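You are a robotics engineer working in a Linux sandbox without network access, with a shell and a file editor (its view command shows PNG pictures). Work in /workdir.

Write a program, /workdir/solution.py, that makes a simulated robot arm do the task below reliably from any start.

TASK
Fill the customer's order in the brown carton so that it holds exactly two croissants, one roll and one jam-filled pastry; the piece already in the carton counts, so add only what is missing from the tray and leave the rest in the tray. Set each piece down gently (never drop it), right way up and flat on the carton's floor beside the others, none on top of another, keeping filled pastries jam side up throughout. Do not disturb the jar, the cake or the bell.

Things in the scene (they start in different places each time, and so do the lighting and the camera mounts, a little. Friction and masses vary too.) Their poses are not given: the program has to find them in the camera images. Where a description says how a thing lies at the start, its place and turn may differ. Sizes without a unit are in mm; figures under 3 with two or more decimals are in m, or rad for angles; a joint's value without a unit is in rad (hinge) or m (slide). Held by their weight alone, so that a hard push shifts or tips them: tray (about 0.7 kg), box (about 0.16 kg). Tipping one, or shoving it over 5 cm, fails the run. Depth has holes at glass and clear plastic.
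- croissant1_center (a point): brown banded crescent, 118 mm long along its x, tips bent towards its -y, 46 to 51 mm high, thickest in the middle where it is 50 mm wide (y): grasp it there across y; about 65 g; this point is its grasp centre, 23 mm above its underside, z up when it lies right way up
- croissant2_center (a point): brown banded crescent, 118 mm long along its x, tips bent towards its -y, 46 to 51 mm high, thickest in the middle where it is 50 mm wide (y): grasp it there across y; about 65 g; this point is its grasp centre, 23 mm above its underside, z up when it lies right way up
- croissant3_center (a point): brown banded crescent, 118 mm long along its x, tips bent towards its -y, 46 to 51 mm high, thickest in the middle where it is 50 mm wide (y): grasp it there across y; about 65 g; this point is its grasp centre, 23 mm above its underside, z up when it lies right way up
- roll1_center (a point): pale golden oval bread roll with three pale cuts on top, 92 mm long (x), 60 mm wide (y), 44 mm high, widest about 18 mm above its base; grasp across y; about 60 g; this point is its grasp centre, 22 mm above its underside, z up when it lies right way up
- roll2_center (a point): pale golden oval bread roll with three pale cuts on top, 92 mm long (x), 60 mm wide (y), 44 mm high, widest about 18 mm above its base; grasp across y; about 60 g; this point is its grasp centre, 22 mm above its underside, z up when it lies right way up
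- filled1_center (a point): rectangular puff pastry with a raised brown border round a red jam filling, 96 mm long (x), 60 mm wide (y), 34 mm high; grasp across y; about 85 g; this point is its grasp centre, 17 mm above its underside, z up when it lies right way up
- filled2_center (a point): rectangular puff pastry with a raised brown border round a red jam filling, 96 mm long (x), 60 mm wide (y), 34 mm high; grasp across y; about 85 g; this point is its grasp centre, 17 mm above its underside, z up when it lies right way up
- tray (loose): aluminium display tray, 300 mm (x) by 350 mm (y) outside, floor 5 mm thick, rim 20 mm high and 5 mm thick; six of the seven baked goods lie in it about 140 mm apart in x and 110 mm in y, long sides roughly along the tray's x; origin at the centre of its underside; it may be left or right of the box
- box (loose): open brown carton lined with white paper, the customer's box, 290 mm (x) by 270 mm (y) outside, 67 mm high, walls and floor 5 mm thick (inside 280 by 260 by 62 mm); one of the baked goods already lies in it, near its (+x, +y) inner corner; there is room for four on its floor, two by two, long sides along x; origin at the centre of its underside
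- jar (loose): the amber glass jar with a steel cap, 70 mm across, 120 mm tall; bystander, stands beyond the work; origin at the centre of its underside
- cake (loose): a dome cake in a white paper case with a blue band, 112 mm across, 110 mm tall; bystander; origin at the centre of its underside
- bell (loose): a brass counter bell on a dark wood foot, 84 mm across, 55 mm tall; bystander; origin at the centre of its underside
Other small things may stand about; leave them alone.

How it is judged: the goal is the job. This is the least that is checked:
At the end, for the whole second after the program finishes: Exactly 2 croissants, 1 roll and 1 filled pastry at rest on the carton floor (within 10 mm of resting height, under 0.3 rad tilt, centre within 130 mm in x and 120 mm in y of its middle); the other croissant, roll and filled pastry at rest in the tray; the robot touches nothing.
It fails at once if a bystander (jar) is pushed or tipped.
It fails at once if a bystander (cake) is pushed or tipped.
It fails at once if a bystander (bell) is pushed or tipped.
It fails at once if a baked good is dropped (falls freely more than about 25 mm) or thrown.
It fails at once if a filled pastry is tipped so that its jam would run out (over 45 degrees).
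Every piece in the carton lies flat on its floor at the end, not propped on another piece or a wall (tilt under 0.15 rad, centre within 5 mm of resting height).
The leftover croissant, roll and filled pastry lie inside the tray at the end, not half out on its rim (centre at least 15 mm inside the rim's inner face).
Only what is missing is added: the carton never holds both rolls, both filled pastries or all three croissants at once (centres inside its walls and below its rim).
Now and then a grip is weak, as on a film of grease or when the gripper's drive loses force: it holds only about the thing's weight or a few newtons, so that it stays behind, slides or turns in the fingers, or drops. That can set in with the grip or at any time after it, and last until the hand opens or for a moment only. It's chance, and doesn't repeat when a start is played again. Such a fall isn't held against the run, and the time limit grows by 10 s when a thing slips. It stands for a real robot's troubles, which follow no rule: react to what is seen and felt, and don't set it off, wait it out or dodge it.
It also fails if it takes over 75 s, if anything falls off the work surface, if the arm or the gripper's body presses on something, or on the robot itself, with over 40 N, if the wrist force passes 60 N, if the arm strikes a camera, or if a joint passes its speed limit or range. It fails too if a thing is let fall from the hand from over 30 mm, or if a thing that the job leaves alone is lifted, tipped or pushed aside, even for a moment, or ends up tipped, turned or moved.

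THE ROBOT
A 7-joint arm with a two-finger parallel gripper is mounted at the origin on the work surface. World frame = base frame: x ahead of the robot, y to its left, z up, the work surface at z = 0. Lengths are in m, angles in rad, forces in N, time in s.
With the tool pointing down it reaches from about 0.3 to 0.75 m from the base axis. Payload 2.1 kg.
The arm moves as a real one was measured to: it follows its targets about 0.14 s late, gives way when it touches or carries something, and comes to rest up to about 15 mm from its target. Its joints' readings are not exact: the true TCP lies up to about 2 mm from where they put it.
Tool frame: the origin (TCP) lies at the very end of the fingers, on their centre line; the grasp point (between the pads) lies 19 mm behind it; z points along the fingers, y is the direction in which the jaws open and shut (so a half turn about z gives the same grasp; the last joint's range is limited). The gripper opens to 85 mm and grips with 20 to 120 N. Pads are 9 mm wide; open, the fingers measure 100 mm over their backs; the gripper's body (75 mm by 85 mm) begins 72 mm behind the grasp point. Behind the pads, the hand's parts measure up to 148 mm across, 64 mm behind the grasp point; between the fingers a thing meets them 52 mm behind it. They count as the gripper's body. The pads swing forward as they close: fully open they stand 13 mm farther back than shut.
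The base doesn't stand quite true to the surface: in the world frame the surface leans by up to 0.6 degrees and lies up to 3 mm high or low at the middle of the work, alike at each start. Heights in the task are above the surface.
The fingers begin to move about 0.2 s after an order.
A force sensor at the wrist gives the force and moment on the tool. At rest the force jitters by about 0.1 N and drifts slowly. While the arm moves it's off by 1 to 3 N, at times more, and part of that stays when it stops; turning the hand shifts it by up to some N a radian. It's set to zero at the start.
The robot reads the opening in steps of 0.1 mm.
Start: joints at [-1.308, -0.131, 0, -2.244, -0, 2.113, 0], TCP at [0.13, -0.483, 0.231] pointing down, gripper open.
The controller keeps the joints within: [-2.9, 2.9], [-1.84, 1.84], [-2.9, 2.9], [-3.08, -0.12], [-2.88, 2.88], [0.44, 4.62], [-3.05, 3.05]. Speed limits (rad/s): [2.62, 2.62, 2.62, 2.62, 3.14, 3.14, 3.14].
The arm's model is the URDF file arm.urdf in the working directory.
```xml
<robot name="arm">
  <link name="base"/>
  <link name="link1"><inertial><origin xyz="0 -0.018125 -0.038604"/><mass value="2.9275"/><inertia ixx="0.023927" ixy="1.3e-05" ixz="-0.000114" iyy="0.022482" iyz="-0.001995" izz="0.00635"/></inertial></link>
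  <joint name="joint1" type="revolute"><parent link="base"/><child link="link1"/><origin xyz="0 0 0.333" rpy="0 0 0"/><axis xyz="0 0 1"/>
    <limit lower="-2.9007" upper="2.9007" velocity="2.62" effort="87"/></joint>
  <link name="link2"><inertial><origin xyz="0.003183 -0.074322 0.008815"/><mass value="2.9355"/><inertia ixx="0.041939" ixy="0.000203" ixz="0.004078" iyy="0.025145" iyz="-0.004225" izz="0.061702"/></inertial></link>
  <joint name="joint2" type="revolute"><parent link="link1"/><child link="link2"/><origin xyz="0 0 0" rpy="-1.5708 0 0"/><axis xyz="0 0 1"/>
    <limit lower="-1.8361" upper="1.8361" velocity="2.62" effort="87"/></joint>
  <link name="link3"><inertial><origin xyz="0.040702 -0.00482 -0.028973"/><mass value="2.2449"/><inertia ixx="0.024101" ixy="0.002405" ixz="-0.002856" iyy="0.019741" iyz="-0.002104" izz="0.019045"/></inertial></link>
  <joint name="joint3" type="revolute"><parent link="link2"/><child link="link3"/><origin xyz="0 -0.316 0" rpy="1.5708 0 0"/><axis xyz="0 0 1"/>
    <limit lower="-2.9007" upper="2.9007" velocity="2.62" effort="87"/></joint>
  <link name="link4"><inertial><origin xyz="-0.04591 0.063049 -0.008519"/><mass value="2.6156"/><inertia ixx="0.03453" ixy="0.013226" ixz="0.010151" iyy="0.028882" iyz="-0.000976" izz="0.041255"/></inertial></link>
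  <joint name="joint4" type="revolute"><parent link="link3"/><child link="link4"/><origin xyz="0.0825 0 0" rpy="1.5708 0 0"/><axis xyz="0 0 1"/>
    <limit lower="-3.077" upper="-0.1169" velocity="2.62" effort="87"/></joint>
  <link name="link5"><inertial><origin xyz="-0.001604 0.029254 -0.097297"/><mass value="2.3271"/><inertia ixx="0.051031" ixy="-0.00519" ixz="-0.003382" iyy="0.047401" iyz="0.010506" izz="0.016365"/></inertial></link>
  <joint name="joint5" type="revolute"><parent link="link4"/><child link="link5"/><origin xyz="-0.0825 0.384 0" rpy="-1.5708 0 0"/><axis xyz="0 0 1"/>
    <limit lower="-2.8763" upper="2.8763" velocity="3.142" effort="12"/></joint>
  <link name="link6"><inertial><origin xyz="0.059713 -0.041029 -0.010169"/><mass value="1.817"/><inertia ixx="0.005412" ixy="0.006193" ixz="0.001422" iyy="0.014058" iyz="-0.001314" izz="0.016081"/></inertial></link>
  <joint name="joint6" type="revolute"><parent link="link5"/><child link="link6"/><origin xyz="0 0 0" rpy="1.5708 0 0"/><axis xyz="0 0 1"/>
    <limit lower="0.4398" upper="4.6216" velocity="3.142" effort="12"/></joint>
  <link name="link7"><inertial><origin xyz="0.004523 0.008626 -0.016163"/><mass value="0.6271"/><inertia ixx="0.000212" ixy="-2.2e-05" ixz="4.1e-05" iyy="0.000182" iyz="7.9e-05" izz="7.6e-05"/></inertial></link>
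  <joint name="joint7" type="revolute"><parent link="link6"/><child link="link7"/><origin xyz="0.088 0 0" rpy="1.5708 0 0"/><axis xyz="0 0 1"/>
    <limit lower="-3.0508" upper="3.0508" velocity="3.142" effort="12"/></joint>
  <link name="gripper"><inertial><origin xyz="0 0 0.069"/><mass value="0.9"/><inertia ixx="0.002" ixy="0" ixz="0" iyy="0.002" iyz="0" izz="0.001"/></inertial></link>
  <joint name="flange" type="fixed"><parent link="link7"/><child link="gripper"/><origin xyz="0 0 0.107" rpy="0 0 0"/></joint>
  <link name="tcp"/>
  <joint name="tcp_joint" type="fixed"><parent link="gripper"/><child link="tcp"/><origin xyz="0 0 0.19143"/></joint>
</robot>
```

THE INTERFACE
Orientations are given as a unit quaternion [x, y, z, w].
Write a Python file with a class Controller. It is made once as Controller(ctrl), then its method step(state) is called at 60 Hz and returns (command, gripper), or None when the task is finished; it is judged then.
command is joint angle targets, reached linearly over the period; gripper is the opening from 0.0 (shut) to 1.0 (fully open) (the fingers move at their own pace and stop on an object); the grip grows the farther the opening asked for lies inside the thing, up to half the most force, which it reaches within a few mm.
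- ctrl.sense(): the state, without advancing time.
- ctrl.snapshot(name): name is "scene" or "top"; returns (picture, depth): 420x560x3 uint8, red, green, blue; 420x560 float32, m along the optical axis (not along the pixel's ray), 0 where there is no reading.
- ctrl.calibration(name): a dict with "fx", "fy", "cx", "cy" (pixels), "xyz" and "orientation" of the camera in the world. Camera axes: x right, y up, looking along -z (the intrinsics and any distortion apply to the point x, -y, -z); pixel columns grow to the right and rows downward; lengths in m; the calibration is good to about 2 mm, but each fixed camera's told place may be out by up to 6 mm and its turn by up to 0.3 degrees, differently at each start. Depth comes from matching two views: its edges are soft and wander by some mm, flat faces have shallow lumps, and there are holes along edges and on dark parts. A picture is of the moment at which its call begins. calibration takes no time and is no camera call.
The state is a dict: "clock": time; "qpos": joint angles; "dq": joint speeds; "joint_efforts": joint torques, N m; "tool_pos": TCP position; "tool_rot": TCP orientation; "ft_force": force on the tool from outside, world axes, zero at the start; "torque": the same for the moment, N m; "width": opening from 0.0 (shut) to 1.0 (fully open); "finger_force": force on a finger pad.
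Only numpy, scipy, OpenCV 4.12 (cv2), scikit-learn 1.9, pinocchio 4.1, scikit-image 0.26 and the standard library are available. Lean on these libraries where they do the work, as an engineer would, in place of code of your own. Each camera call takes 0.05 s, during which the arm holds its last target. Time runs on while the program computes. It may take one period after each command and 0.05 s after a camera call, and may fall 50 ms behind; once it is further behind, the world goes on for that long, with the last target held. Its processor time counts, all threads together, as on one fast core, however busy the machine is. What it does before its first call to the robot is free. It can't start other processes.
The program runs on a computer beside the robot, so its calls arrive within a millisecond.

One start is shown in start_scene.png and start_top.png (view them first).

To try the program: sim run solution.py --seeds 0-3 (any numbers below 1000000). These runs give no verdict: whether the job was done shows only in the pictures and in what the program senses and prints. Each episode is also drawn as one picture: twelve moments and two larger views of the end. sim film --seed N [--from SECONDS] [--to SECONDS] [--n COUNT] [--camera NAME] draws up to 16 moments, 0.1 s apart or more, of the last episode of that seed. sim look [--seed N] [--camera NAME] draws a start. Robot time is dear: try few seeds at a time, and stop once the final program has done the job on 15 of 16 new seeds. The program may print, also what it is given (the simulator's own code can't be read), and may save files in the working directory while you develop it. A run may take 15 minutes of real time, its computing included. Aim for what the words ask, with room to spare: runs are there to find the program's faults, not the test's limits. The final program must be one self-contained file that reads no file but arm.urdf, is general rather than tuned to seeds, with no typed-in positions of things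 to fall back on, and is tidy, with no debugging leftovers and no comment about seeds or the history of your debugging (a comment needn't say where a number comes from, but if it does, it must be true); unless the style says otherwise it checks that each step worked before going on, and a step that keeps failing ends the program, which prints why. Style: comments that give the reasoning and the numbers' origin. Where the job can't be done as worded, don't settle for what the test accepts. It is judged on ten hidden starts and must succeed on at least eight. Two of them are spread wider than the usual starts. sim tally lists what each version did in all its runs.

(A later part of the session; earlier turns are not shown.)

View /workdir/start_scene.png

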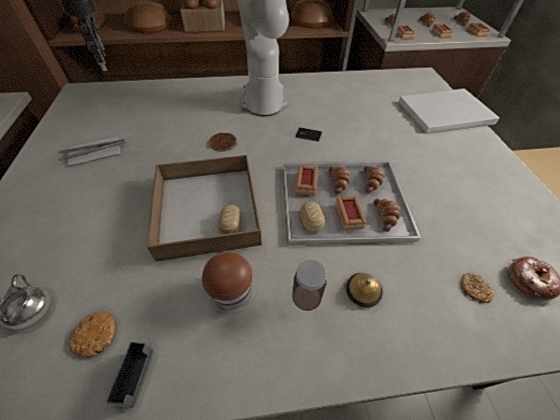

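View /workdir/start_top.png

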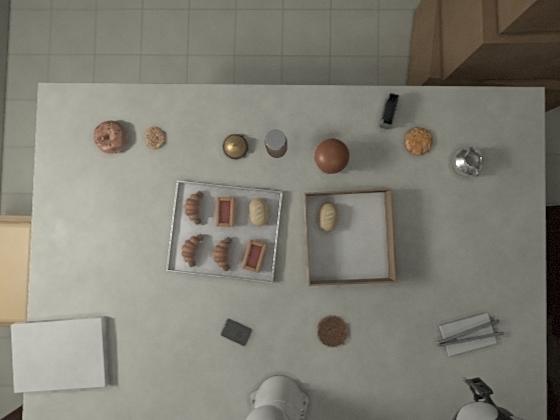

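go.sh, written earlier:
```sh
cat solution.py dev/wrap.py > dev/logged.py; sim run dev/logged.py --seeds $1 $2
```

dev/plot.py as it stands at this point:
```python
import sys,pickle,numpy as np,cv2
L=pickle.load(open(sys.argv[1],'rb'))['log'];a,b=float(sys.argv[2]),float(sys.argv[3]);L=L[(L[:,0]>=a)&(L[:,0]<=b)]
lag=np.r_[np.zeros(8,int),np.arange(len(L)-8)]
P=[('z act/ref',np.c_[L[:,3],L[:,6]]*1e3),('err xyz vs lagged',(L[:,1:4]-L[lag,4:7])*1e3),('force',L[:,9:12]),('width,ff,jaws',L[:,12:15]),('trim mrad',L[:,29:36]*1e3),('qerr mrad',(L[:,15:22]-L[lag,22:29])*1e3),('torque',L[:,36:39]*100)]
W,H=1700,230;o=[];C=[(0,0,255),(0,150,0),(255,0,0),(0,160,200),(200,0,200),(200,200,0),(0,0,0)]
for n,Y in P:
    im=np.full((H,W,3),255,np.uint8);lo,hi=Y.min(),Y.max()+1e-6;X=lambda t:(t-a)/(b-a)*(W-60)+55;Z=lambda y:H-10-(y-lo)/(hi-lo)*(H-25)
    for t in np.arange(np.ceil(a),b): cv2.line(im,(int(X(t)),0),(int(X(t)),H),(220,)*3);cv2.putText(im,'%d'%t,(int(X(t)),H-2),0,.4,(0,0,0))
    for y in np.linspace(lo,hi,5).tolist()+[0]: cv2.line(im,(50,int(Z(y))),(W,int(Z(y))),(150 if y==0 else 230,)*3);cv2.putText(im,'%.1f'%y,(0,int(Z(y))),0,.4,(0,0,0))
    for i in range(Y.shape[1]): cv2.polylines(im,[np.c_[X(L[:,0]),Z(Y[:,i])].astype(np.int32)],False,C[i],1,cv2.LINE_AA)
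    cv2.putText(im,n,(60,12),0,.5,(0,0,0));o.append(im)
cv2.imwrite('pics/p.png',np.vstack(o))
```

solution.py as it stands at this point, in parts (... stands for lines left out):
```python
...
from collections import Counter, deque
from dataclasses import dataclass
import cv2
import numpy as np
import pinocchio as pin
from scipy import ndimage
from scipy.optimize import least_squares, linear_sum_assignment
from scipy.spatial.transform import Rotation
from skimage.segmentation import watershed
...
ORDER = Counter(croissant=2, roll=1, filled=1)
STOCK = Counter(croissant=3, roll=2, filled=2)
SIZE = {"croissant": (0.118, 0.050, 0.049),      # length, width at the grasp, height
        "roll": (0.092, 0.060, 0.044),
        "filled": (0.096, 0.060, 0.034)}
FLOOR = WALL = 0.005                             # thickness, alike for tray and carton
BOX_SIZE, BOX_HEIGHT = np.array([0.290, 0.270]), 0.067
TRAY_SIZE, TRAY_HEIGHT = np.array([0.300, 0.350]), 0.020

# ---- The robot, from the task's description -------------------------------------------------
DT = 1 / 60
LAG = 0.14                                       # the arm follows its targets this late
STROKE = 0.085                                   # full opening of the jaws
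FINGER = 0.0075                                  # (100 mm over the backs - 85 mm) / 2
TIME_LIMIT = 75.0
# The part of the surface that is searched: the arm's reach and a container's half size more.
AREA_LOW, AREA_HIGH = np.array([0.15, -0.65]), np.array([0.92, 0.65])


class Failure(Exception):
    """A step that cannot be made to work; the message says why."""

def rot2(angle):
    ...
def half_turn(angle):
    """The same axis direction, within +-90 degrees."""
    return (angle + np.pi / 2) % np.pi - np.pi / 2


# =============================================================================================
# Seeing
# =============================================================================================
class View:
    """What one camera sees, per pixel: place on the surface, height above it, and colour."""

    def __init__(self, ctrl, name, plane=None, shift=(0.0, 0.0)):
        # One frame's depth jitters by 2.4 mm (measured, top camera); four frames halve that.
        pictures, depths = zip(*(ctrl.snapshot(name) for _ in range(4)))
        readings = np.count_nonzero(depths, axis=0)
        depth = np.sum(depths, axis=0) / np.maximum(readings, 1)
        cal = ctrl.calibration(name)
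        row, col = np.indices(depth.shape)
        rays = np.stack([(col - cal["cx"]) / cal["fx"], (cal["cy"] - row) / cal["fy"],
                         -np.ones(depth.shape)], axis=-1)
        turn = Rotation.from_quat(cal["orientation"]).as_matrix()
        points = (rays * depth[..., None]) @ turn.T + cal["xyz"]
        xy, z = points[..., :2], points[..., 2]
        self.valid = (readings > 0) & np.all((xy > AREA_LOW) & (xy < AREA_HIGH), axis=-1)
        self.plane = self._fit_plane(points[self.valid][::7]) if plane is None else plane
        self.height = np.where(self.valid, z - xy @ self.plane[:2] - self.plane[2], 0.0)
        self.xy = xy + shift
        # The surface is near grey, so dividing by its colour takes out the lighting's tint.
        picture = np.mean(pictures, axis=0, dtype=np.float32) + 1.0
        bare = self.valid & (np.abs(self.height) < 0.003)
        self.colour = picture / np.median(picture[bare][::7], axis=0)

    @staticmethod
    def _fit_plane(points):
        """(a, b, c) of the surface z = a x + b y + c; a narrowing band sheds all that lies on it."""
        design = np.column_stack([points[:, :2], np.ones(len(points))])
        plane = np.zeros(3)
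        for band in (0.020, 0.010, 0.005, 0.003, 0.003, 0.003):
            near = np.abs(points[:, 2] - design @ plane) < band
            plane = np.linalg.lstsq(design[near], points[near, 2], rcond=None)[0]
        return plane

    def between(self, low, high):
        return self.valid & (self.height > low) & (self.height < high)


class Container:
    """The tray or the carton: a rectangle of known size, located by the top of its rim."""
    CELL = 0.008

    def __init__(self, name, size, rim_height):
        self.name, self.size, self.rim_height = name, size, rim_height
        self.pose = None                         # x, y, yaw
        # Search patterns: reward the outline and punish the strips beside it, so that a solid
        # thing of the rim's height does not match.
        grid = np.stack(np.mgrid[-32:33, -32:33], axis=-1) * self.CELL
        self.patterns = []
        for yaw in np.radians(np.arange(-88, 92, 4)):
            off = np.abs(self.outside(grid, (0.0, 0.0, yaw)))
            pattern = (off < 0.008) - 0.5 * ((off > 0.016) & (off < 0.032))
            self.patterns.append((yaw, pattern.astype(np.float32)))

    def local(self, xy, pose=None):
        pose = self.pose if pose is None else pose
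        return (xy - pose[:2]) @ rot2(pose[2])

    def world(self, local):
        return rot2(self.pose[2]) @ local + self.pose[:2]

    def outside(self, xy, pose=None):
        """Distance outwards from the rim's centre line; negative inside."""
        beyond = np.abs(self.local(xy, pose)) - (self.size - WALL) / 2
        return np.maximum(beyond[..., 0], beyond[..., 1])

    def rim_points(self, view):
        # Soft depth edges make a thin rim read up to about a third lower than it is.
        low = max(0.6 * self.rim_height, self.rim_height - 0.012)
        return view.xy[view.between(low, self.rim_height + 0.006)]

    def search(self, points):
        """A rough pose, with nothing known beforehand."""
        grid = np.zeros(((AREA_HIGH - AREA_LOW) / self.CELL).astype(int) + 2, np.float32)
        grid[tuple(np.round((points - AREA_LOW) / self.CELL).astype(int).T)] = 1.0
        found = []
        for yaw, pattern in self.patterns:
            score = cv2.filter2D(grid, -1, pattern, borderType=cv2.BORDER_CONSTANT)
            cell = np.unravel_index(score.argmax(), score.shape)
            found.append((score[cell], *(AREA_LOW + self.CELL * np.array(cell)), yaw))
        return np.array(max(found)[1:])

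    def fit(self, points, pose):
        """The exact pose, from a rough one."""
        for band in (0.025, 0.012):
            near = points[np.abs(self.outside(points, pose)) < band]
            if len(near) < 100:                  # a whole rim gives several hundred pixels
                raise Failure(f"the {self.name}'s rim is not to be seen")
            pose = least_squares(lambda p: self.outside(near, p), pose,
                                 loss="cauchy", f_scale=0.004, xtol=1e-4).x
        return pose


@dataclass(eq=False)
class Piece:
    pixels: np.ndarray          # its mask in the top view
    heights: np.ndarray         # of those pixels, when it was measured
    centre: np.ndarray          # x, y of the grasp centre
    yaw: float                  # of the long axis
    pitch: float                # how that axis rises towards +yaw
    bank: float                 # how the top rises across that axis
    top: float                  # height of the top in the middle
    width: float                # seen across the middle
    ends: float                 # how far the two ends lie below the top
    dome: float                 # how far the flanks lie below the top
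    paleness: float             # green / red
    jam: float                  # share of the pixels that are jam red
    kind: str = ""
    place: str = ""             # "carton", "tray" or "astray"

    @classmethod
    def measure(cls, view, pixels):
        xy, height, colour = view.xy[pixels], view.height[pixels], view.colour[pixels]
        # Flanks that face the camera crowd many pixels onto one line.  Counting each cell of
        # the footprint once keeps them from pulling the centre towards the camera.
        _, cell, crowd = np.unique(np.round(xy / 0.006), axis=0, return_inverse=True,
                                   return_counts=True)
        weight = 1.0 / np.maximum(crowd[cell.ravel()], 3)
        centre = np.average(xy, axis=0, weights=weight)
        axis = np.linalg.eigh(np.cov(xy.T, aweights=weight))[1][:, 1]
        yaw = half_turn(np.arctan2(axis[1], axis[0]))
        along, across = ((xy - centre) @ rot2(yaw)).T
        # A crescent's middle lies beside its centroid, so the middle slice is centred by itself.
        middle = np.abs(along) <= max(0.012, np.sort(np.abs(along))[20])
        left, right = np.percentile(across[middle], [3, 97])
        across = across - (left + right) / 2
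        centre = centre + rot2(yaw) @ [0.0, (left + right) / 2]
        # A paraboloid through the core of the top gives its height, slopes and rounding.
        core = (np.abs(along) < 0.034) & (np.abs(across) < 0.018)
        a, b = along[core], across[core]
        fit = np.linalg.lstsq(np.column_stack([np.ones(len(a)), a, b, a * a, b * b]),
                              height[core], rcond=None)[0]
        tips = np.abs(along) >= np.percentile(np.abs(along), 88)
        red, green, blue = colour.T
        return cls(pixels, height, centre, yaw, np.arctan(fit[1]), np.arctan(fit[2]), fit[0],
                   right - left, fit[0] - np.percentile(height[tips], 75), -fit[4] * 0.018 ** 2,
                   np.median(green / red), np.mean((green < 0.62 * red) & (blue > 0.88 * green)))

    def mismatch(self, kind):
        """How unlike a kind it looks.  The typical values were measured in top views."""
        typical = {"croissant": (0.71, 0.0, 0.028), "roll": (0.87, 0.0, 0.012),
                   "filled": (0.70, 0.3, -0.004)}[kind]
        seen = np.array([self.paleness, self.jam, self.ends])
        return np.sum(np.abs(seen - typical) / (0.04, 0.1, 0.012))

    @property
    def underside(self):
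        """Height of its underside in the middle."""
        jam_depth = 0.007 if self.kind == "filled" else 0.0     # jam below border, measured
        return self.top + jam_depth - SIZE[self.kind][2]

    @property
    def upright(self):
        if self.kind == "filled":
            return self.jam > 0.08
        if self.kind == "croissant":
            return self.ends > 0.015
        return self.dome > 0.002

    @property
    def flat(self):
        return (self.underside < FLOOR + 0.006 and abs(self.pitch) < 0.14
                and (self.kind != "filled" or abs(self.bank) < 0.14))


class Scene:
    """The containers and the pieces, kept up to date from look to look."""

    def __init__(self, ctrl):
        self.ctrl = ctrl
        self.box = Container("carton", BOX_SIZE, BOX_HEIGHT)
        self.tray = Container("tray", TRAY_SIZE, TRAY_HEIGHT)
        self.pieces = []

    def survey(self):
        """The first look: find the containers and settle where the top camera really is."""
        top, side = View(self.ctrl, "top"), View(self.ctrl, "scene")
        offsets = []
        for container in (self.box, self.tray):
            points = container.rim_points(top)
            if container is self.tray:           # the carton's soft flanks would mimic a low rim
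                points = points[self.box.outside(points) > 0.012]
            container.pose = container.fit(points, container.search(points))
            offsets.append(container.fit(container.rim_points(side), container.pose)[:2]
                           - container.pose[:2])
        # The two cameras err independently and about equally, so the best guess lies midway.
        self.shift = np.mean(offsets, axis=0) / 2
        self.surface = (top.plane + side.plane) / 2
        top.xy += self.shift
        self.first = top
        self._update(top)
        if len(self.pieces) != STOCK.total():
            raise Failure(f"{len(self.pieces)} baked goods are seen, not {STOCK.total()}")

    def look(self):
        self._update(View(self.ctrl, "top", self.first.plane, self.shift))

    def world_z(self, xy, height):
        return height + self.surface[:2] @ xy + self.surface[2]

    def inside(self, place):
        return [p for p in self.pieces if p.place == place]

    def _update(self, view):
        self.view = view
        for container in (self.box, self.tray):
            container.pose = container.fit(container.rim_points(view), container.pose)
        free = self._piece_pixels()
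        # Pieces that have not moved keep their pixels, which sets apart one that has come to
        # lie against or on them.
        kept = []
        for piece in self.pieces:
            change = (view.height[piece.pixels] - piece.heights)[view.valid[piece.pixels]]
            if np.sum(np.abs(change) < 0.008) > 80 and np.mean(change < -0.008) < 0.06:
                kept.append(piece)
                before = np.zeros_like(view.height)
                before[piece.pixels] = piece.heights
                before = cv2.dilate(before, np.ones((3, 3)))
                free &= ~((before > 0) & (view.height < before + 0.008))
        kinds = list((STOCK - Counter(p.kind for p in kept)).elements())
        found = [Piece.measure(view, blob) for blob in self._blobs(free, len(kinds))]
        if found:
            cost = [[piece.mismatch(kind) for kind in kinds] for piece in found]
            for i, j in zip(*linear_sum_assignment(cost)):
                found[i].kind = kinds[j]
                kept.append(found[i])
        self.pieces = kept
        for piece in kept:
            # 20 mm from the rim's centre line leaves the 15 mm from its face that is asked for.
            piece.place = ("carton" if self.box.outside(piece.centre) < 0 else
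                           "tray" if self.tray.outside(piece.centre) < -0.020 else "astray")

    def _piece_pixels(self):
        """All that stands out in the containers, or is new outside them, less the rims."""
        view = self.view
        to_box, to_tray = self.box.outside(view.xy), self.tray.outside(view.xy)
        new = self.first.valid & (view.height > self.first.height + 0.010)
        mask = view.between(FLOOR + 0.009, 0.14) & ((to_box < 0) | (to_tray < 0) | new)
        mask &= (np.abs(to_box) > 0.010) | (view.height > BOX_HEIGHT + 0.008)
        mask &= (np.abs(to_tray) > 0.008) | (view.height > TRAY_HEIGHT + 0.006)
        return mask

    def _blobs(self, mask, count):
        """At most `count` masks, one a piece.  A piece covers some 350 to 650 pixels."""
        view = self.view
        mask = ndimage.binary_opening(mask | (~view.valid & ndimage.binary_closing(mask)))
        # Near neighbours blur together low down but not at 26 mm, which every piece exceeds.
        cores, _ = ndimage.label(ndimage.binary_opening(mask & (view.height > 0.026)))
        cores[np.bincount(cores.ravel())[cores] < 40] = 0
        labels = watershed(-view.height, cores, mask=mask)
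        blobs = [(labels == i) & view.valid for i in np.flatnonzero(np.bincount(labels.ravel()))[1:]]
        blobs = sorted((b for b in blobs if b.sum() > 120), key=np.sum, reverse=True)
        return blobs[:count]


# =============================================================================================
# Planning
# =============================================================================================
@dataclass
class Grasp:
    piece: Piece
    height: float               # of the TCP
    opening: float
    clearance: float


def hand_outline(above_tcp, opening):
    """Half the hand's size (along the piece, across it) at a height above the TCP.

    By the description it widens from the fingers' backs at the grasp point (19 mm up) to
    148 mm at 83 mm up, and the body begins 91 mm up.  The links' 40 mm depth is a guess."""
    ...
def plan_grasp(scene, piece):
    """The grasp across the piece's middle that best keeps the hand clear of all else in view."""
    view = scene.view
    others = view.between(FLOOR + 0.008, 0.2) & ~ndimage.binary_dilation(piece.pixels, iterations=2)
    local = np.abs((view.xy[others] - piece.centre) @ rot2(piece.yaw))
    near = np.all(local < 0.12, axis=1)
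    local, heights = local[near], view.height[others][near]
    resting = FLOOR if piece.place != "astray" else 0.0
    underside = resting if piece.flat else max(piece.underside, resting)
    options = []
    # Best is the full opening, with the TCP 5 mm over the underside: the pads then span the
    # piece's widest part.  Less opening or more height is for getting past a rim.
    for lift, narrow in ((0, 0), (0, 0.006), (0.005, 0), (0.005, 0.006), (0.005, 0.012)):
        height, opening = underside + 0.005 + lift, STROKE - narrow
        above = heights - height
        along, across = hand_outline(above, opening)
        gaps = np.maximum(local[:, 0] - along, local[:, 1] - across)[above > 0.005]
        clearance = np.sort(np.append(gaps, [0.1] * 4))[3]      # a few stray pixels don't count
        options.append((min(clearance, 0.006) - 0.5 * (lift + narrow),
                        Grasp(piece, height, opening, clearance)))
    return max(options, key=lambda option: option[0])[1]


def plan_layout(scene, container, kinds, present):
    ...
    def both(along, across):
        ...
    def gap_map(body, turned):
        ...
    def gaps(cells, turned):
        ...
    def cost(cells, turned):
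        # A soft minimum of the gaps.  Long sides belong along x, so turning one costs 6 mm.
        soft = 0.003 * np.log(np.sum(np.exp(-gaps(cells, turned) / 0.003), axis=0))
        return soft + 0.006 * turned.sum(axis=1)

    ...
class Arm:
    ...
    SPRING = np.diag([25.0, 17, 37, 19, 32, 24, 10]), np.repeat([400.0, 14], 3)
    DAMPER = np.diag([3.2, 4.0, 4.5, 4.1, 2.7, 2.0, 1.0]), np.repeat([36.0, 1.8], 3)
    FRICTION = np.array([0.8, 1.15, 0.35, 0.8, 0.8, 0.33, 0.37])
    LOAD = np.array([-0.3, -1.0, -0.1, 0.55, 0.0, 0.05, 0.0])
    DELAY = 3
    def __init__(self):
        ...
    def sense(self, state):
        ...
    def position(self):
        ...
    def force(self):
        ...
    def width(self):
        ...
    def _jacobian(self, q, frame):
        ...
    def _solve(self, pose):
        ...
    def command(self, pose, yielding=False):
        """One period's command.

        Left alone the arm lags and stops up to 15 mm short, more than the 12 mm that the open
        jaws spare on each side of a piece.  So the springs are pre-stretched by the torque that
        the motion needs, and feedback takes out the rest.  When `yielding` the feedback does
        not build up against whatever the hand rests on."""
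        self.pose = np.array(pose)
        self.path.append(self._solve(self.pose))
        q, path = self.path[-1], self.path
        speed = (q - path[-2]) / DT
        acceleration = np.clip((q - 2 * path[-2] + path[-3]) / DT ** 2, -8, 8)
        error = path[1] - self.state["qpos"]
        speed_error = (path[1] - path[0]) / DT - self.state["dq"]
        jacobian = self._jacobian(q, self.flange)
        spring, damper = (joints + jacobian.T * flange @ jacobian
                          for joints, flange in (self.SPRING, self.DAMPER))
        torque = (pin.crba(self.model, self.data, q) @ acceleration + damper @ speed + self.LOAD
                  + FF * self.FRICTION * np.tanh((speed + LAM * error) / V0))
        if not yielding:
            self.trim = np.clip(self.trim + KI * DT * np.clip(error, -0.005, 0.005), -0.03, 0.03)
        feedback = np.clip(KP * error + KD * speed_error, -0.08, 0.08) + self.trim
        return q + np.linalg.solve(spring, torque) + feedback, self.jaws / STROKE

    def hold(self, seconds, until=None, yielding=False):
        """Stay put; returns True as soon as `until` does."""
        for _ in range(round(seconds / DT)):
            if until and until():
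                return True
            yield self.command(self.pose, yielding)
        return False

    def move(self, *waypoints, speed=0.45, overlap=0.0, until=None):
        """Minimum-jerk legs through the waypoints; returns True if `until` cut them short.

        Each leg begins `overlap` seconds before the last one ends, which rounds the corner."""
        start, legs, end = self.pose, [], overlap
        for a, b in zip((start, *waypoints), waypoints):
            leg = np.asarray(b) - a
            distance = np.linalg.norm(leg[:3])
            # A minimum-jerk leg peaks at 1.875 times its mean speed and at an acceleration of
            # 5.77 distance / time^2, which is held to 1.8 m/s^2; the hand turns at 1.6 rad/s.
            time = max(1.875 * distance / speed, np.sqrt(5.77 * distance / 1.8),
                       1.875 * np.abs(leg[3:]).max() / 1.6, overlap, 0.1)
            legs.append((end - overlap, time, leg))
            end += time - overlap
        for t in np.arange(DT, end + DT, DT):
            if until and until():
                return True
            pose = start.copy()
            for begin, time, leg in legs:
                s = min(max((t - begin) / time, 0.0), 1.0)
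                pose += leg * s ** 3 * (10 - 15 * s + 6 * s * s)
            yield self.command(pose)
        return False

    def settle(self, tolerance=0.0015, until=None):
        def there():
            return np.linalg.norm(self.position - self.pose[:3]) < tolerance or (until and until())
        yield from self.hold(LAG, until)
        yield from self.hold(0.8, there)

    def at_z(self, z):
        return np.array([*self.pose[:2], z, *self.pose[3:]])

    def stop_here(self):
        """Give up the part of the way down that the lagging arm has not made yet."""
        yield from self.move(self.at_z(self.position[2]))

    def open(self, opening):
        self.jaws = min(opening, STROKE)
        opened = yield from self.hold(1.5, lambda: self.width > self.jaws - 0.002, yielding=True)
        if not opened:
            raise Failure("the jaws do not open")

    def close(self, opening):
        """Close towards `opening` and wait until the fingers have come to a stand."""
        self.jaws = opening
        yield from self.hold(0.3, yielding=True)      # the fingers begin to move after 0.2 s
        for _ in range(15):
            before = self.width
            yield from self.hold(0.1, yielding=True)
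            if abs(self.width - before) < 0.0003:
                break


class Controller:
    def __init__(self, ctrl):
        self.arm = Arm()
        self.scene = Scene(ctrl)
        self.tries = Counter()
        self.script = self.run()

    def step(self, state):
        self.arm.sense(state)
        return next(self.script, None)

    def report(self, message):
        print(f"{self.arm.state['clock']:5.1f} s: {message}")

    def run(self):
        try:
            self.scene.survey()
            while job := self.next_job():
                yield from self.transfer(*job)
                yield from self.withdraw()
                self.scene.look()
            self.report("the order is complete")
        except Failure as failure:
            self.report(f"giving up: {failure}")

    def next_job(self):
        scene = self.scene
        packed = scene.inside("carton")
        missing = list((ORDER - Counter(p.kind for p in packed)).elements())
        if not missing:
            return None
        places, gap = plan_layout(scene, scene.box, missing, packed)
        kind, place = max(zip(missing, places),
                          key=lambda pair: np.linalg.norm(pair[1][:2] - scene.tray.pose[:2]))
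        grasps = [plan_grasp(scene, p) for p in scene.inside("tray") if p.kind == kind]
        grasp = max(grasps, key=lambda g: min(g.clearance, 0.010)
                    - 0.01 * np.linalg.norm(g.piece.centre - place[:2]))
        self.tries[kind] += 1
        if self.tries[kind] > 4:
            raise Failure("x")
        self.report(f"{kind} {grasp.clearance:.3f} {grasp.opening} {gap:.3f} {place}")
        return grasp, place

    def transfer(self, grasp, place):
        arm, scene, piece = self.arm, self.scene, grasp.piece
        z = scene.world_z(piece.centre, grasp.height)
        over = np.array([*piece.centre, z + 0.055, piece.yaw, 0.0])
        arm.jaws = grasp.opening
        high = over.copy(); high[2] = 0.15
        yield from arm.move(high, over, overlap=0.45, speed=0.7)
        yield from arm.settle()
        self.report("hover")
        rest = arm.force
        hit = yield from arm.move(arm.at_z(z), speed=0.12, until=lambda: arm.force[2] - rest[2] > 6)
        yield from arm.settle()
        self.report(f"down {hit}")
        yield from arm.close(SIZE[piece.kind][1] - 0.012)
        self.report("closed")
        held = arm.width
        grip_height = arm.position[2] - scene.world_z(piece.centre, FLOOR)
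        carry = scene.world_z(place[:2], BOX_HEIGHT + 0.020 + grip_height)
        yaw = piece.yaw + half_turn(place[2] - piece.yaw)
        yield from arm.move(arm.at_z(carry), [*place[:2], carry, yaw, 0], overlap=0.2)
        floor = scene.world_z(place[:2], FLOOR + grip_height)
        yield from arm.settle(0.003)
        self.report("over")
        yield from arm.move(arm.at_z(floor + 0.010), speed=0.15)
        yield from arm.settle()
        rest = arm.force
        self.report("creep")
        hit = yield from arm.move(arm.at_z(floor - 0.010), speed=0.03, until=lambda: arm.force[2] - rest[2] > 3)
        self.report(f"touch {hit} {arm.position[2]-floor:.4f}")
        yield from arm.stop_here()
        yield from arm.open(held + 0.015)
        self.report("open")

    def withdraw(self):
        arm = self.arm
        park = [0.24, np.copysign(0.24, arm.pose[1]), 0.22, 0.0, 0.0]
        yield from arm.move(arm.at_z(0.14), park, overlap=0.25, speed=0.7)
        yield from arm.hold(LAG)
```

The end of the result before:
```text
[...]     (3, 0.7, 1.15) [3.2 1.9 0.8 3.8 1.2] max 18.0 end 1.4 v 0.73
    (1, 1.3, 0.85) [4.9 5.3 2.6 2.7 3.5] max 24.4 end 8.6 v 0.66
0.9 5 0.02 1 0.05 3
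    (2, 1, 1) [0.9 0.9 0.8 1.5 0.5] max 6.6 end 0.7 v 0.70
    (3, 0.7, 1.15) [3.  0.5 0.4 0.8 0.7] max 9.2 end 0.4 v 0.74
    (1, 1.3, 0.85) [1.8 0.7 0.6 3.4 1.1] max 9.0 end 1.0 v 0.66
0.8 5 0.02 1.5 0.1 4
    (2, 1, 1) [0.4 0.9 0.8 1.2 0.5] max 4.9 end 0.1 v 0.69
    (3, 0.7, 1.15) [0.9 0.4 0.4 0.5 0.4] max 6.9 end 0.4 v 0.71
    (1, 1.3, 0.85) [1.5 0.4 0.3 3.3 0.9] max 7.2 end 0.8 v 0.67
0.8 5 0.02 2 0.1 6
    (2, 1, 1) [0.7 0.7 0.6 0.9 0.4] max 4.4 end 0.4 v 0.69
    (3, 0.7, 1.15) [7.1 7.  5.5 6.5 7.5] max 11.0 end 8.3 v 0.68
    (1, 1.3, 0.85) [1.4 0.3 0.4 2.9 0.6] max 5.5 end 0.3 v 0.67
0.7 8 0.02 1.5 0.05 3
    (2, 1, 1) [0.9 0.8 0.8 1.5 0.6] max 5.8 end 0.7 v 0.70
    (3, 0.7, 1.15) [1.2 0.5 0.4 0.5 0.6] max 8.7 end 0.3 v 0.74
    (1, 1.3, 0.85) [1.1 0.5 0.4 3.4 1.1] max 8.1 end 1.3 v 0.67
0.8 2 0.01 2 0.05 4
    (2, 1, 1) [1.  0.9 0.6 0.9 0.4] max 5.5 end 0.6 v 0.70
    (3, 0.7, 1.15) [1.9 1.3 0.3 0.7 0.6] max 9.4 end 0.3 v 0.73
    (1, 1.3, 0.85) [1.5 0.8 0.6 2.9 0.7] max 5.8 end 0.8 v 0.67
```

```bash
cd /workdir; python - <<'E'
s=open('solution.py').read()
def rep(a,b):
    global s
    assert s.count(a)==1,a
    s=s.replace(a,b)
rep('''        torque = (pin.crba(self.model, self.data, q) @ acceleration + damper @ speed + self.LOAD
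                  + FF * self.FRICTION * np.tanh((speed + LAM * error) / V0))
''','''        # Only 80 % of the friction is made up for, as too much would make the joints hunt.  The
        # gains stay at about half of those at which the fitted model begins to ring.
        torque = (pin.crba(self.model, self.data, q) @ acceleration + damper @ speed + self.LOAD
                  + 0.8 * self.FRICTION * np.tanh((speed + 5.0 * error) / 0.02))
''')
rep('KI * DT','3.0 * DT');rep('KP * error + KD * speed_error','1.2 * error + 0.05 * speed_error')
rep('''LAG = 0.14                                       # the arm follows its targets this late
''','');rep('TIME_LIMIT = 75.0\n','')
# piece features
rep('''    pitch: float                # how that axis rises towards +yaw
''','''    slope: float                # how the top rises along that axis
    tip_slope: float            # the same, from the heights of the two ends
''')
rep('''    jam: float                  # share of the pixels that are jam red
''','''    jam: float                  # how much redder the middle is than the rest
''')
rep('''        red, green, blue = colour.T
        return cls(pixels, height, centre, yaw, np.arctan(fit[1]), np.arctan(fit[2]), fit[0],
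                   right - left, fit[0] - np.percentile(height[tips], 75), -fit[4] * 0.018 ** 2,
                   np.median(green / red), np.mean((green < 0.62 * red) & (blue > 0.88 * green)))
''','''        back, front = np.percentile(along, [10, 90])
        tips = [np.percentile(height[end], 75) for end in (along <= back, along >= front)]
        paleness = colour[:, 1] / colour[:, 0]
        return cls(pixels, height, centre, yaw, slope=np.arctan(fit[1]),
                   tip_slope=np.arctan2(tips[1] - tips[0], front - back), bank=np.arctan(fit[2]),
                   top=fit[0], width=right - left, ends=fit[0] - np.mean(tips),
                   dome=-fit[4] * 0.018 ** 2, paleness=np.median(paleness),
                   jam=np.median(paleness[~core]) - np.percentile(paleness[core], 35))
''')
rep('''        tips = np.abs(along) >= np.percentile(np.abs(along), 88)
''','')
rep('''{"croissant": (0.71, 0.0, 0.028), "roll": (0.87, 0.0, 0.012),
                   "filled": (0.70, 0.3, -0.004)}''','''{"croissant": (0.74, 0.03, 0.029), "roll": (0.90, 0.0, 0.013),
                   "filled": (0.74, 0.18, -0.003)}''')
rep('(0.04, 0.1, 0.012)','(0.04, 0.06, 0.012)')
rep('''    @property
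    def underside(self):''','''    @property
    def pitch(self):
        # A croissant's bands spoil the slope of its top, but its tips lie far apart.
        return self.tip_slope if self.kind == "croissant" else self.slope

    @property
    def underside(self):''')
rep('return self.jam > 0.08','return self.jam > 0.09')
rep('soft + 0.006 * turned','soft + 0.003 * turned');rep('costs 6 mm','costs 3 mm')
a=s.index('    def hold(self')
s=s[:a]+'''    def hold(self, seconds, until=None, yielding=False):
        """Stay put; returns True as soon as `until` does."""
        for _ in range(round(seconds / DT)):
            if until and until():
                return True
            yield self.command(self.pose, yielding)
        return False

    def move(self, *waypoints, speed=0.7, overlap=0.0, until=None, brake=0.0):
        """Minimum-jerk legs through the waypoints; returns True if `until` cut them short.

        Each leg begins `overlap` seconds before the last one ends, which rounds the corner.
        When cut short the hand comes to a stop along its path within `brake` seconds."""
        start, legs, end = self.pose, [], overlap
        for a, b in zip((start, *waypoints), waypoints):
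            leg = np.asarray(b) - a
            distance = np.linalg.norm(leg[:3])
            # A minimum-jerk leg peaks at 1.875 times its mean speed and at an acceleration of
            # 5.77 distance / time^2, which is held to 1.8 m/s^2; the hand turns at 1.6 rad/s.
            time = max(1.875 * distance / speed, np.sqrt(5.77 * distance / 1.8),
                       1.875 * np.abs(leg[3:]).max() / 1.6, overlap, 0.1)
            legs.append((end - overlap, time, leg))
            end += time - overlap
        t, pace, cut = 0.0, 1.0, False
        while t < end:
            cut = cut or bool(until and until())
            if cut:
                pace -= DT / max(brake, DT)
                if pace <= 0:
                    break
            t += pace * DT
            pose = start.copy()
            for begin, time, leg in legs:
                s = min(max((t - begin) / time, 0.0), 1.0)
                pose += leg * s ** 3 * (10 - 15 * s + 6 * s * s)
            yield self.command(pose)
        return cut

    def settle(self, tolerance=0.0015):
        yield from self.hold(0.1)
        yield from self.hold(0.6, lambda: np.linalg.norm(self.position - self.pose[:3]) < tolerance)

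    def at_z(self, z):
        return np.array([*self.pose[:2], z, *self.pose[3:]])

    def lower(self, z, speed, force):
        """Straight down to z; returns True if it met `force` on the way, and then stays there."""
        rest = self.force[2]
        touched = yield from self.move(self.at_z(z), speed=speed,
                                       until=lambda: self.force[2] - rest > force)
        if touched:
            self.pose = self.at_z(self.position[2])
        return touched

    def open(self, opening):
        self.jaws = min(opening, STROKE)
        opened = yield from self.hold(1.5, lambda: self.width > self.jaws - 0.002, yielding=True)
        if not opened:
            raise Failure("the jaws do not open")

    def close(self, width):
        """Grip a thing of this width with the full force.

        The pads swing down as they close, so they come slowly lest they knock it on the floor.
        They are sent 12 mm inside it: a few give the full force, the rest is for its give."""
        while self.jaws > width - 0.012:
            self.jaws -= DT * (0.12 if self.jaws > width + 0.010 else 0.05)
            yield self.command(self.pose, yielding=True)
        yield from self.hold(0.3, yielding=True)     # the fingers follow 0.2 s late


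# =============================================================================================
# The job
# =============================================================================================
class Controller:
    MAX_MOVES = 8               # three are needed; the time would not do for more than this
    MAX_FAULTS = 3              # in a row

    def __init__(self, ctrl):
        self.arm = Arm()
        self.scene = Scene(ctrl)
        self.script = self.run()

    def step(self, state):
        self.arm.sense(state)
        return next(self.script, None)

    def report(self, message):
        print(f"{self.arm.state['clock']:5.1f} s: {message}")

    def run(self):
        try:
            self.scene.survey()
            moves = faults = 0
            while job := self.next_job():
                if moves == self.MAX_MOVES or faults > self.MAX_FAULTS:
                    raise Failure(f"not done after {moves} moves, the last {faults} of them failed")
                fault = yield from self.transfer(*job)
                if fault:
                    self.report(fault)
                moves, faults = moves + 1, faults + 1 if fault else 0
                yield from self.withdraw()
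                self.scene.look()
            self.report("the order is complete, and the rest is in the tray")
        except Failure as failure:
            self.report(f"giving up: {failure}")

    # ---- Deciding ---------------------------------------------------------------------------
    def next_job(self):
        """The next (grasp, place), or None when all is as it should be."""
        scene = self.scene
        missing, packed, misplaced = ORDER.copy(), [], scene.inside("astray")
        for piece in scene.inside("carton"):
            if piece.upright and piece.flat and missing[piece.kind] > 0:
                missing[piece.kind] -= 1
                packed.append(piece)
            else:
                misplaced.append(piece)
        missing = list(missing.elements())

        # What a slip left behind comes first, from the top down.  The hand cannot turn a piece
        # over, so one that lies wrong way up goes back to the tray and its spare is used.
        if misplaced:
            piece = max(misplaced, key=lambda p: p.underside)
            if piece.upright and piece.kind in missing:
                return self.job(piece, scene.box, missing)
            return self.job(piece, scene.tray, [piece.kind])
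        if not missing:
            if len(scene.pieces) < STOCK.total():
                raise Failure("the carton is packed, but one of the other pieces is not to be seen")
            return None

        places, gap = plan_layout(scene, scene.box, missing, packed)
        landed = [p for p in packed if p.moved]
        if gap < 0.003 and landed and landed[-1].strayed:
            return self.job(landed[-1], scene.box, missing + [landed[-1].kind])

        # The farthest place is filled first, so that little is carried over what is packed.
        kind, place = max(zip(missing, places),
                          key=lambda pair: np.linalg.norm(pair[1][:2] - scene.tray.pose[:2]))
        grasps = [plan_grasp(scene, p) for p in scene.inside("tray") if p.kind == kind and p.upright]
        if not grasps:
            raise Failure(f"no {kind} lies right way up in the tray")
        # Room for the fingers counts most, then that the leftovers stay untouched, then the way.
        grasp = max(grasps, key=lambda g: min(g.clearance, 0.008) + 0.006 * g.piece.moved
                    - 0.01 * np.linalg.norm(g.piece.centre - place[:2]))
        self.report(f"{kind} from the tray to the carton, {1000 * gap:.0f} mm to spare")
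        return grasp, place

    def job(self, piece, container, kinds):
        """Move `piece` into a container so that there is room for all of `kinds`."""
        present = [p for p in self.scene.inside(container.name) if p is not piece]
        places, gap = plan_layout(self.scene, container, kinds, present)
        self.report(f"{piece.kind} lies badly ({piece.place}); moving it into the {container.name}")
        return plan_grasp(self.scene, piece), places[kinds.index(piece.kind)]

    # ---- Acting -----------------------------------------------------------------------------
    def transfer(self, grasp, place):
        """Pick a piece up and set it down at `place`; returns what went wrong, if anything."""
        arm, scene, piece = self.arm, self.scene, grasp.piece
        fault = yield from self.reach(grasp)
        if fault:
            return fault
        yield from arm.close(SIZE[piece.kind][1])
        held, grip = arm.width, arm.state["finger_force"]
        below = arm.position[2] - scene.world_z(piece.centre, grasp.underside)
        self.report(f"DBG closed {held*1e3:.1f} {grip:.1f} {below*1e3:.1f}")

        def weak():
            return arm.state["finger_force"] < 15.0 or arm.width < held - 0.003

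        def lost():
            return arm.width < arm.jaws + 0.001

        if weak():
            yield from arm.open(grasp.opening)
            return f"no firm grip on the {piece.kind}"

        # Carried low, 25 mm over the carton's wall, so that a slip does least harm.
        start = arm.pose
        carry = scene.world_z(piece.centre, max(BOX_HEIGHT, grasp.underside) + 0.025 + below)
        if (yield from arm.move([*start[:2], carry, start[3], 0.0], until=weak, brake=0.1)):
            if not lost():
                yield from self.set_down(start[2], careful=True)
            yield from arm.open(grasp.opening)
            return f"the {piece.kind} slipped as it was lifted"

        # Once under way the place ahead is as near as any other, so a weak grip goes on.
        yaw = start[3] + half_turn(place[2] - start[3])
        if (yield from arm.move([*place[:2], carry, yaw, 0.0], speed=0.55, until=lost, brake=0.2)):
            return f"the {piece.kind} slipped out on the way"
        yield from arm.settle(0.002)
        landed = yield from self.set_down(scene.world_z(place[:2], FLOOR + below), careful=weak())
        fell = lost()
        self.report(f"DBG down {landed} {arm.width*1e3:.1f} {arm.state['finger_force']:.1f} {1e3*(arm.position[2]-scene.world_z(place[:2], FLOOR + below)):.1f}")
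        # Opening just 7 mm a side keeps the fingers off the neighbours.
        yield from arm.open(held + 0.014)
        return f"the {piece.kind} slipped out over its place" if fell else None

    def reach(self, grasp):
        """Bring the open jaws down round the piece."""
        arm, scene, piece = self.arm, self.scene, grasp.piece
        arm.jaws = grasp.opening
        hover = scene.world_z(piece.centre, max(piece.top + 0.010, BOX_HEIGHT))
        yield from arm.move([*grasp.xy, hover + 0.08, piece.yaw, grasp.pitch],
                            [*grasp.xy, hover, piece.yaw, grasp.pitch], overlap=0.45)
        yield from arm.settle()
        z = scene.world_z(piece.centre, grasp.height)
        # The force is off by up to 3 N in motion, so twice that counts as a touch.
        touched = yield from arm.lower(z, speed=0.12, force=6.0)
        if touched and arm.position[2] > z + 0.008:
            return f"a finger met something beside the {piece.kind}"
        yield from arm.settle()
        return None

    def set_down(self, z, careful):
        """Lower the piece until it is felt to stand, which is expected with the TCP at z.

        A piece that has slid in the fingers arrives early, so then the whole way is slow."""
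        arm = self.arm
        if (yield from arm.lower(z + 0.007, speed=0.07 if careful else 0.15, force=5.0)):
            return True
        yield from arm.hold(0.15)
        return (yield from arm.lower(z - 0.006, speed=0.025, force=2.5))

    def withdraw(self):
        """Straight up, then back to where the arm hides none of the work from the top camera."""
        arm = self.arm
        park = [0.24, np.copysign(0.24, arm.pose[1]), 0.22, 0.0, 0.0]
        yield from arm.move(arm.at_z(max(0.15, arm.pose[2])), park, overlap=0.25)
        yield from arm.settle(0.005)
'''
rep('''    place: str = ""             # "carton", "tray" or "astray"
''','''    place: str = ""             # "carton", "tray" or "astray"
    moved: bool = False         # since the first look
    strayed: bool = False       # it came to lie here by a slip
''')
rep('''                found[i].kind = kinds[j]
''','''                found[i].kind, found[i].moved = kinds[j], view is not self.first
''')
rep('''    piece: Piece
    height: float               # of the TCP
''','''    piece: Piece
    xy: np.ndarray              # of the TCP
    height: float               # of the TCP
    pitch: float
    underside: float            # height of the piece's underside
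''')
rep('''    options = []
''','''    # A propped piece is taken with the hand tilted to match, so that it is level when carried.
    pitch = 0.0 if piece.flat else np.clip(piece.pitch, -0.5, 0.5)
    xy = piece.centre + rot2(piece.yaw) @ [np.sin(pitch) * (SIZE[piece.kind][2] / 2 - 0.005), 0.0]
    options = []
''')
rep('Grasp(piece, height, opening, clearance)','Grasp(piece, xy, height, pitch, underside, opening, clearance)')
rep('''            while job := self.next_job():''','''            while job := self.next_job():''')
rep('''                self.scene.look()
''','''                known = self.scene.pieces
                self.scene.look()
                for piece in self.scene.pieces:
                    if piece not in known:
                        piece.strayed = np.linalg.norm(piece.centre - job[1][:2]) > 0.012
''')
open('solution.py','w').write(s)
E
OMP_NUM_THREADS=1 python dev/off.py | tail -15; time sh dev/go.sh 8-11
```

```text
data/c8_538896.pkl t 1.01 0.12 0.09 0.03 gap 0.017 [(11, 85, 10), (7, 85, 10), (11, 85, 10), (32, 85, 10), (22, 85, 10), (16, 85, 10)]
data/c9_544087.pkl t 1.02 0.12 0.08 0.03 gap 0.000 [(12, 85, 10), (28, 85, 10), (21, 85, 10), (7, 85, 10), (10, 85, 10), (30, 85, 10)]
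pitch bank under width ends dome pale jam px
croissant 36
[[ -0.045  -0.42    0.005   0.044   0.026   0.009   0.708   0.069 386.      1.      1.   ]
 [  0.006  -0.134   0.006   0.049   0.028   0.011   0.737   0.098 425.611   1.      1.   ]
 [  0.068   0.126   0.008   0.054   0.03    0.013   0.795   0.126 465.      1.      1.   ]]
roll 24
[[ -0.03   -0.188   0.005   0.055   0.008   0.004   0.891  -0.    451.      1.      1.   ]
 [  0.003  -0.003   0.006   0.058   0.01    0.005   0.901   0.017 480.792   1.      1.   ]
 [  0.03    0.081   0.007   0.063   0.012   0.006   0.922   0.03  507.      1.      1.   ]]
filled 24
[[ -0.017  -0.08    0.003   0.056  -0.007  -0.005   0.697   0.182 554.      1.      1.   ]
 [  0.005   0.015   0.004   0.061  -0.006  -0.003   0.742   0.25  621.625   1.      1.   ]
 [  0.032   0.081   0.006   0.066  -0.005  -0.001   0.777   0.3   675.      1.      1.   ]]
seed 8: stopped at 0.45 s: the program stopped with an error, or used up its computing time (0.45 s, 0.05 s of it while the program computed)
  peaks (forces smoothed over 0.04 s; joint_speed as a share of its limit): {'wrist_N': 0.05, 'joint_speed': 0.0}
  printed:
    Traceback (most recent call last):
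      File "/workdir/dev/logged.py", line 787, in step
        s._log.append(np.r_[st['clock'],st['tool_pos'],s.arm.pose,st['ft_force'],st['width']*85,st['finger_force'],s.arm.jaws*1e3,st['qpos'],s.arm.q,s.arm.trim,st['torque']])
                                                                                                                                             ^^^^^^^
    AttributeError: 'Arm' object has no attribute 'q'
      0.0 s: roll from the tray to the carton, 17 mm to spare
seed 9: stopped at 0.49 s: the program stopped with an error, or used up its computing time (0.49 s, 0.09 s of it while the program computed)
  peaks (forces smoothed over 0.04 s; joint_speed as a share of its limit): {'wrist_N': 0.05, 'joint_speed': 0.0}
  printed:
    Traceback (most recent call last):
      File "/workdir/dev/logged.py", line 787, in step
        s._log.append(np.r_[st['clock'],st['tool_pos'],s.arm.pose,st['ft_force'],st['width']*85,st['finger_force'],s.arm.jaws*1e3,st['qpos'],s.arm.q,s.arm.trim,st['torque']])
                                                                                                                                             ^^^^^^^
    AttributeError: 'Arm' object has no attribute 'q'
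      0.0 s: croissant from the tray to the carton, 17 mm to spare
seed 10: stopped at 0.47 s: the program stopped with an error, or used up its computing time (0.47 s, 0.07 s of it while the program computed)
  peaks (forces smoothed over 0.04 s; joint_speed as a share of its limit): {'wrist_N': 0.05, 'joint_speed': 0.0}
  printed:
    Traceback (most recent call last):
      File "/workdir/dev/logged.py", line 787, in step
        s._log.append(np.r_[st['clock'],st['tool_pos'],s.arm.pose,st['ft_force'],st['width']*85,st['finger_force'],s.arm.jaws*1e3,st['qpos'],s.arm.q,s.arm.trim,st['torque']])
                                                                                                                                             ^^^^^^^
    AttributeError: 'Arm' object has no attribute 'q'
      0.0 s: filled from the tray to the carton, 16 mm to spare
seed 11: stopped at 0.47 s: the program stopped with an error, or used up its computing time (0.47 s, 0.07 s of it while the program computed)
  peaks (forces smoothed over 0.04 s; joint_speed as a share of its limit): {'wrist_N': 0.05, 'joint_speed': 0.0}
  printed:
    Traceback (most recent call last):
      File "/workdir/dev/logged.py", line 787, in step
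        s._log.append(np.r_[st['clock'],st['tool_pos'],s.arm.pose,st['ft_force'],st['width']*85,st['finger_force'],s.arm.jaws*1e3,st['qpos'],s.arm.q,s.arm.trim,st['torque']])
                                                                                                                                             ^^^^^^^
    AttributeError: 'Arm' object has no attribute 'q'
      0.0 s: roll from the tray to the carton, 17 mm to spare
4 run

real	0m15.042s
user	0m0.039s
sys	0m0.017s
```

```bash
cd /workdir; sed -i 's/s\.arm\.q,/s.arm.path[-1],/' dev/wrap.py; sed -i 's/np.zeros(8,int),np.arange(len(L)-8)/np.zeros(3,int),np.arange(len(L)-3)/' dev/plot.py
sed -i 's/(0.74, 0.03, 0.029), "roll": (0.90, 0.0, 0.013)/(0.74, 0.10, 0.028), "roll": (0.90, 0.02, 0.010)/; s/(0.74, 0.18, -0.003)/(0.74, 0.25, -0.006)/' solution.py; time sh dev/go.sh 6-9
```

```text
seed 6: ran (38.34 s, 0.81 s of it while the program computed)
  peaks (forces smoothed over 0.04 s; joint_speed as a share of its limit): {'wrist_N': 7.58, 'joint_speed': 0.69}
  printed:
      0.0 s: roll from the tray to the carton, 0 mm to spare
      4.6 s: DBG closed 57.1 17.4 6.2
      6.4 s: the roll slipped as it was lifted
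      8.1 s: roll from the tray to the carton, 0 mm to spare
       roll      tray   xy  597    7 yaw  0.05 pitch -0.01 bank  0.05 under  6.6 w 58 ends   9 dome  5.5 pale 0.90 jam 0.02 up flat
     11.8 s: DBG closed 55.4 63.5 6.3
     15.7 s: DBG down True 55.4 64.5 -0.6
     17.3 s: croissant from the tray to the carton, 17 mm to spare
       roll      carton xy  388 -320 yaw -0.03 pitch -0.03 bank  0.09 under  7.0 w 58 ends  10 dome  7.1 pale 0.89 jam 0.00 up flat
     21.1 s: DBG closed 48.3 61.4 5.9
     25.0 s: DBG down True 48.3 64.3 -0.9
     26.8 s: croissant from the tray to the carton, 18 mm to spare
       croissant carton xy  539 -311 yaw -0.07 pitch -0.04 bank  0.02 under  6.9 w 51 ends  26 dome 11.3 pale 0.76 jam 0.07 up flat
     30.8 s: DBG closed 48.3 61.4 5.9
     34.9 s: DBG down True 48.3 62.5 -1.0
     36.8 s: the order is complete, and the rest is in the tray
       croissant carton xy  541 -212 yaw -0.11 pitch -0.04 bank -0.16 under  6.0 w 51 ends  26 dome  7.6 pale 0.76 jam 0.09 up flat
    data/r544087.pkl
seed 7: ran (30.16 s, 0.66 s of it while the program computed)
  peaks (forces smoothed over 0.04 s; joint_speed as a share of its limit): {'wrist_N': 8.63, 'joint_speed': 0.59}
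  printed:
      0.0 s: croissant from the tray to the carton, 12 mm to spare
      4.6 s: DBG closed 48.2 61.2 6.1
      8.1 s: DBG down True 48.2 64.8 -0.1
      9.8 s: croissant from the tray to the carton, 18 mm to spare
       croissant carton xy  434  170 yaw  0.06 pitch  0.00 bank -0.37 under  5.0 w 50 ends  26 dome 11.0 pale 0.72 jam 0.10 up flat
     13.9 s: DBG closed 48.2 61.2 5.9
     17.7 s: DBG down True 48.2 64.4 -0.2
     19.6 s: roll from the tray to the carton, 22 mm to spare
       croissant carton xy  566   77 yaw  0.07 pitch  0.02 bank -0.13 under  5.7 w 49 ends  28 dome  9.6 pale 0.72 jam 0.10 up flat
     23.4 s: DBG closed 55.4 63.2 6.4
     26.8 s: DBG down True 55.4 65.9 -0.3
     28.6 s: the order is complete, and the rest is in the tray
       roll      carton xy  442   70 yaw  0.11 pitch  0.01 bank -0.03 under  7.4 w 56 ends  12 dome  6.0 pale 0.90 jam 0.01 up flat
    data/r503859.pkl
seed 8: ran (31.2 s, 0.77 s of it while the program computed)
  peaks (forces smoothed over 0.04 s; joint_speed as a share of its limit): {'wrist_N': 7.28, 'joint_speed': 0.74}
  printed:
      0.0 s: roll from the tray to the carton, 17 mm to spare
      4.9 s: DBG closed 55.7 62.8 6.4
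      9.0 s: DBG down True 55.7 63.0 -0.7
     10.9 s: croissant from the tray to the carton, 17 mm to spare
       roll      carton xy  615 -370 yaw -0.13 pitch  0.01 bank  0.11 under  6.6 w 63 ends  12 dome  5.9 pale 0.89 jam 0.01 up flat
     14.6 s: DBG closed 48.3 61.4 5.8
     18.3 s: DBG down True 48.3 64.7 -0.6
     20.1 s: filled from the tray to the carton, 22 mm to spare
       croissant carton xy  489 -370 yaw -0.02 pitch  0.01 bank  0.06 under  6.7 w 53 ends  27 dome 11.0 pale 0.71 jam 0.09 up flat
     23.9 s: DBG closed 57.5 63.9 6.2
     27.9 s: DBG down True 57.5 66.4 -0.9
     29.6 s: the order is complete, and the rest is in the tray
       filled    carton xy  479 -269 yaw  0.01 pitch  0.00 bank -0.03 under  3.6 w 61 ends  -7 dome -3.0 pale 0.74 jam 0.24 up flat
    data/r538896.pkl
seed 9: ran (29.69 s, 0.78 s of it while the program computed)
  peaks (forces smoothed over 0.04 s; joint_speed as a share of its limit): {'wrist_N': 6.23, 'joint_speed': 0.7}
  printed:
      0.0 s: croissant from the tray to the carton, 17 mm to spare
      4.5 s: DBG closed 48.3 61.4 6.1
      8.8 s: DBG down True 48.3 63.7 -1.2
     10.6 s: filled from the tray to the carton, 22 mm to spare
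       croissant carton xy  507  279 yaw  0.04 pitch -0.01 bank -0.29 under  6.3 w 48 ends  28 dome 12.7 pale 0.74 jam 0.09 up flat
     14.1 s: DBG closed 57.4 63.9 6.3
     17.4 s: DBG down True 57.4 64.8 -0.4
     19.4 s: roll from the tray to the carton, 22 mm to spare
       filled    carton xy  639  196 yaw  0.11 pitch -0.04 bank  0.04 under  3.9 w 60 ends  -6 dome -4.0 pale 0.72 jam 0.26 up flat
     23.0 s: DBG closed 55.4 63.5 6.2
     26.4 s: DBG down True 55.4 64.2 -0.5
     28.1 s: the order is complete, and the rest is in the tray
       roll      carton xy  502  182 yaw  0.13 pitch -0.01 bank  0.02 under  6.4 w 62 ends  11 dome  5.1 pale 0.89 jam 0.01 up flat
    data/r517222.pkl
seed 6 drawn, picture: /workdir/pics/film_21_6.png
seed 7 drawn, picture: /workdir/pics/film_21_7.png
seed 8 drawn, picture: /workdir/pics/film_21_8.png
seed 9 drawn, picture: /workdir/pics/film_21_9.png
4 run

real	2m28.963s
user	0m0.070s
sys	0m0.024s
```

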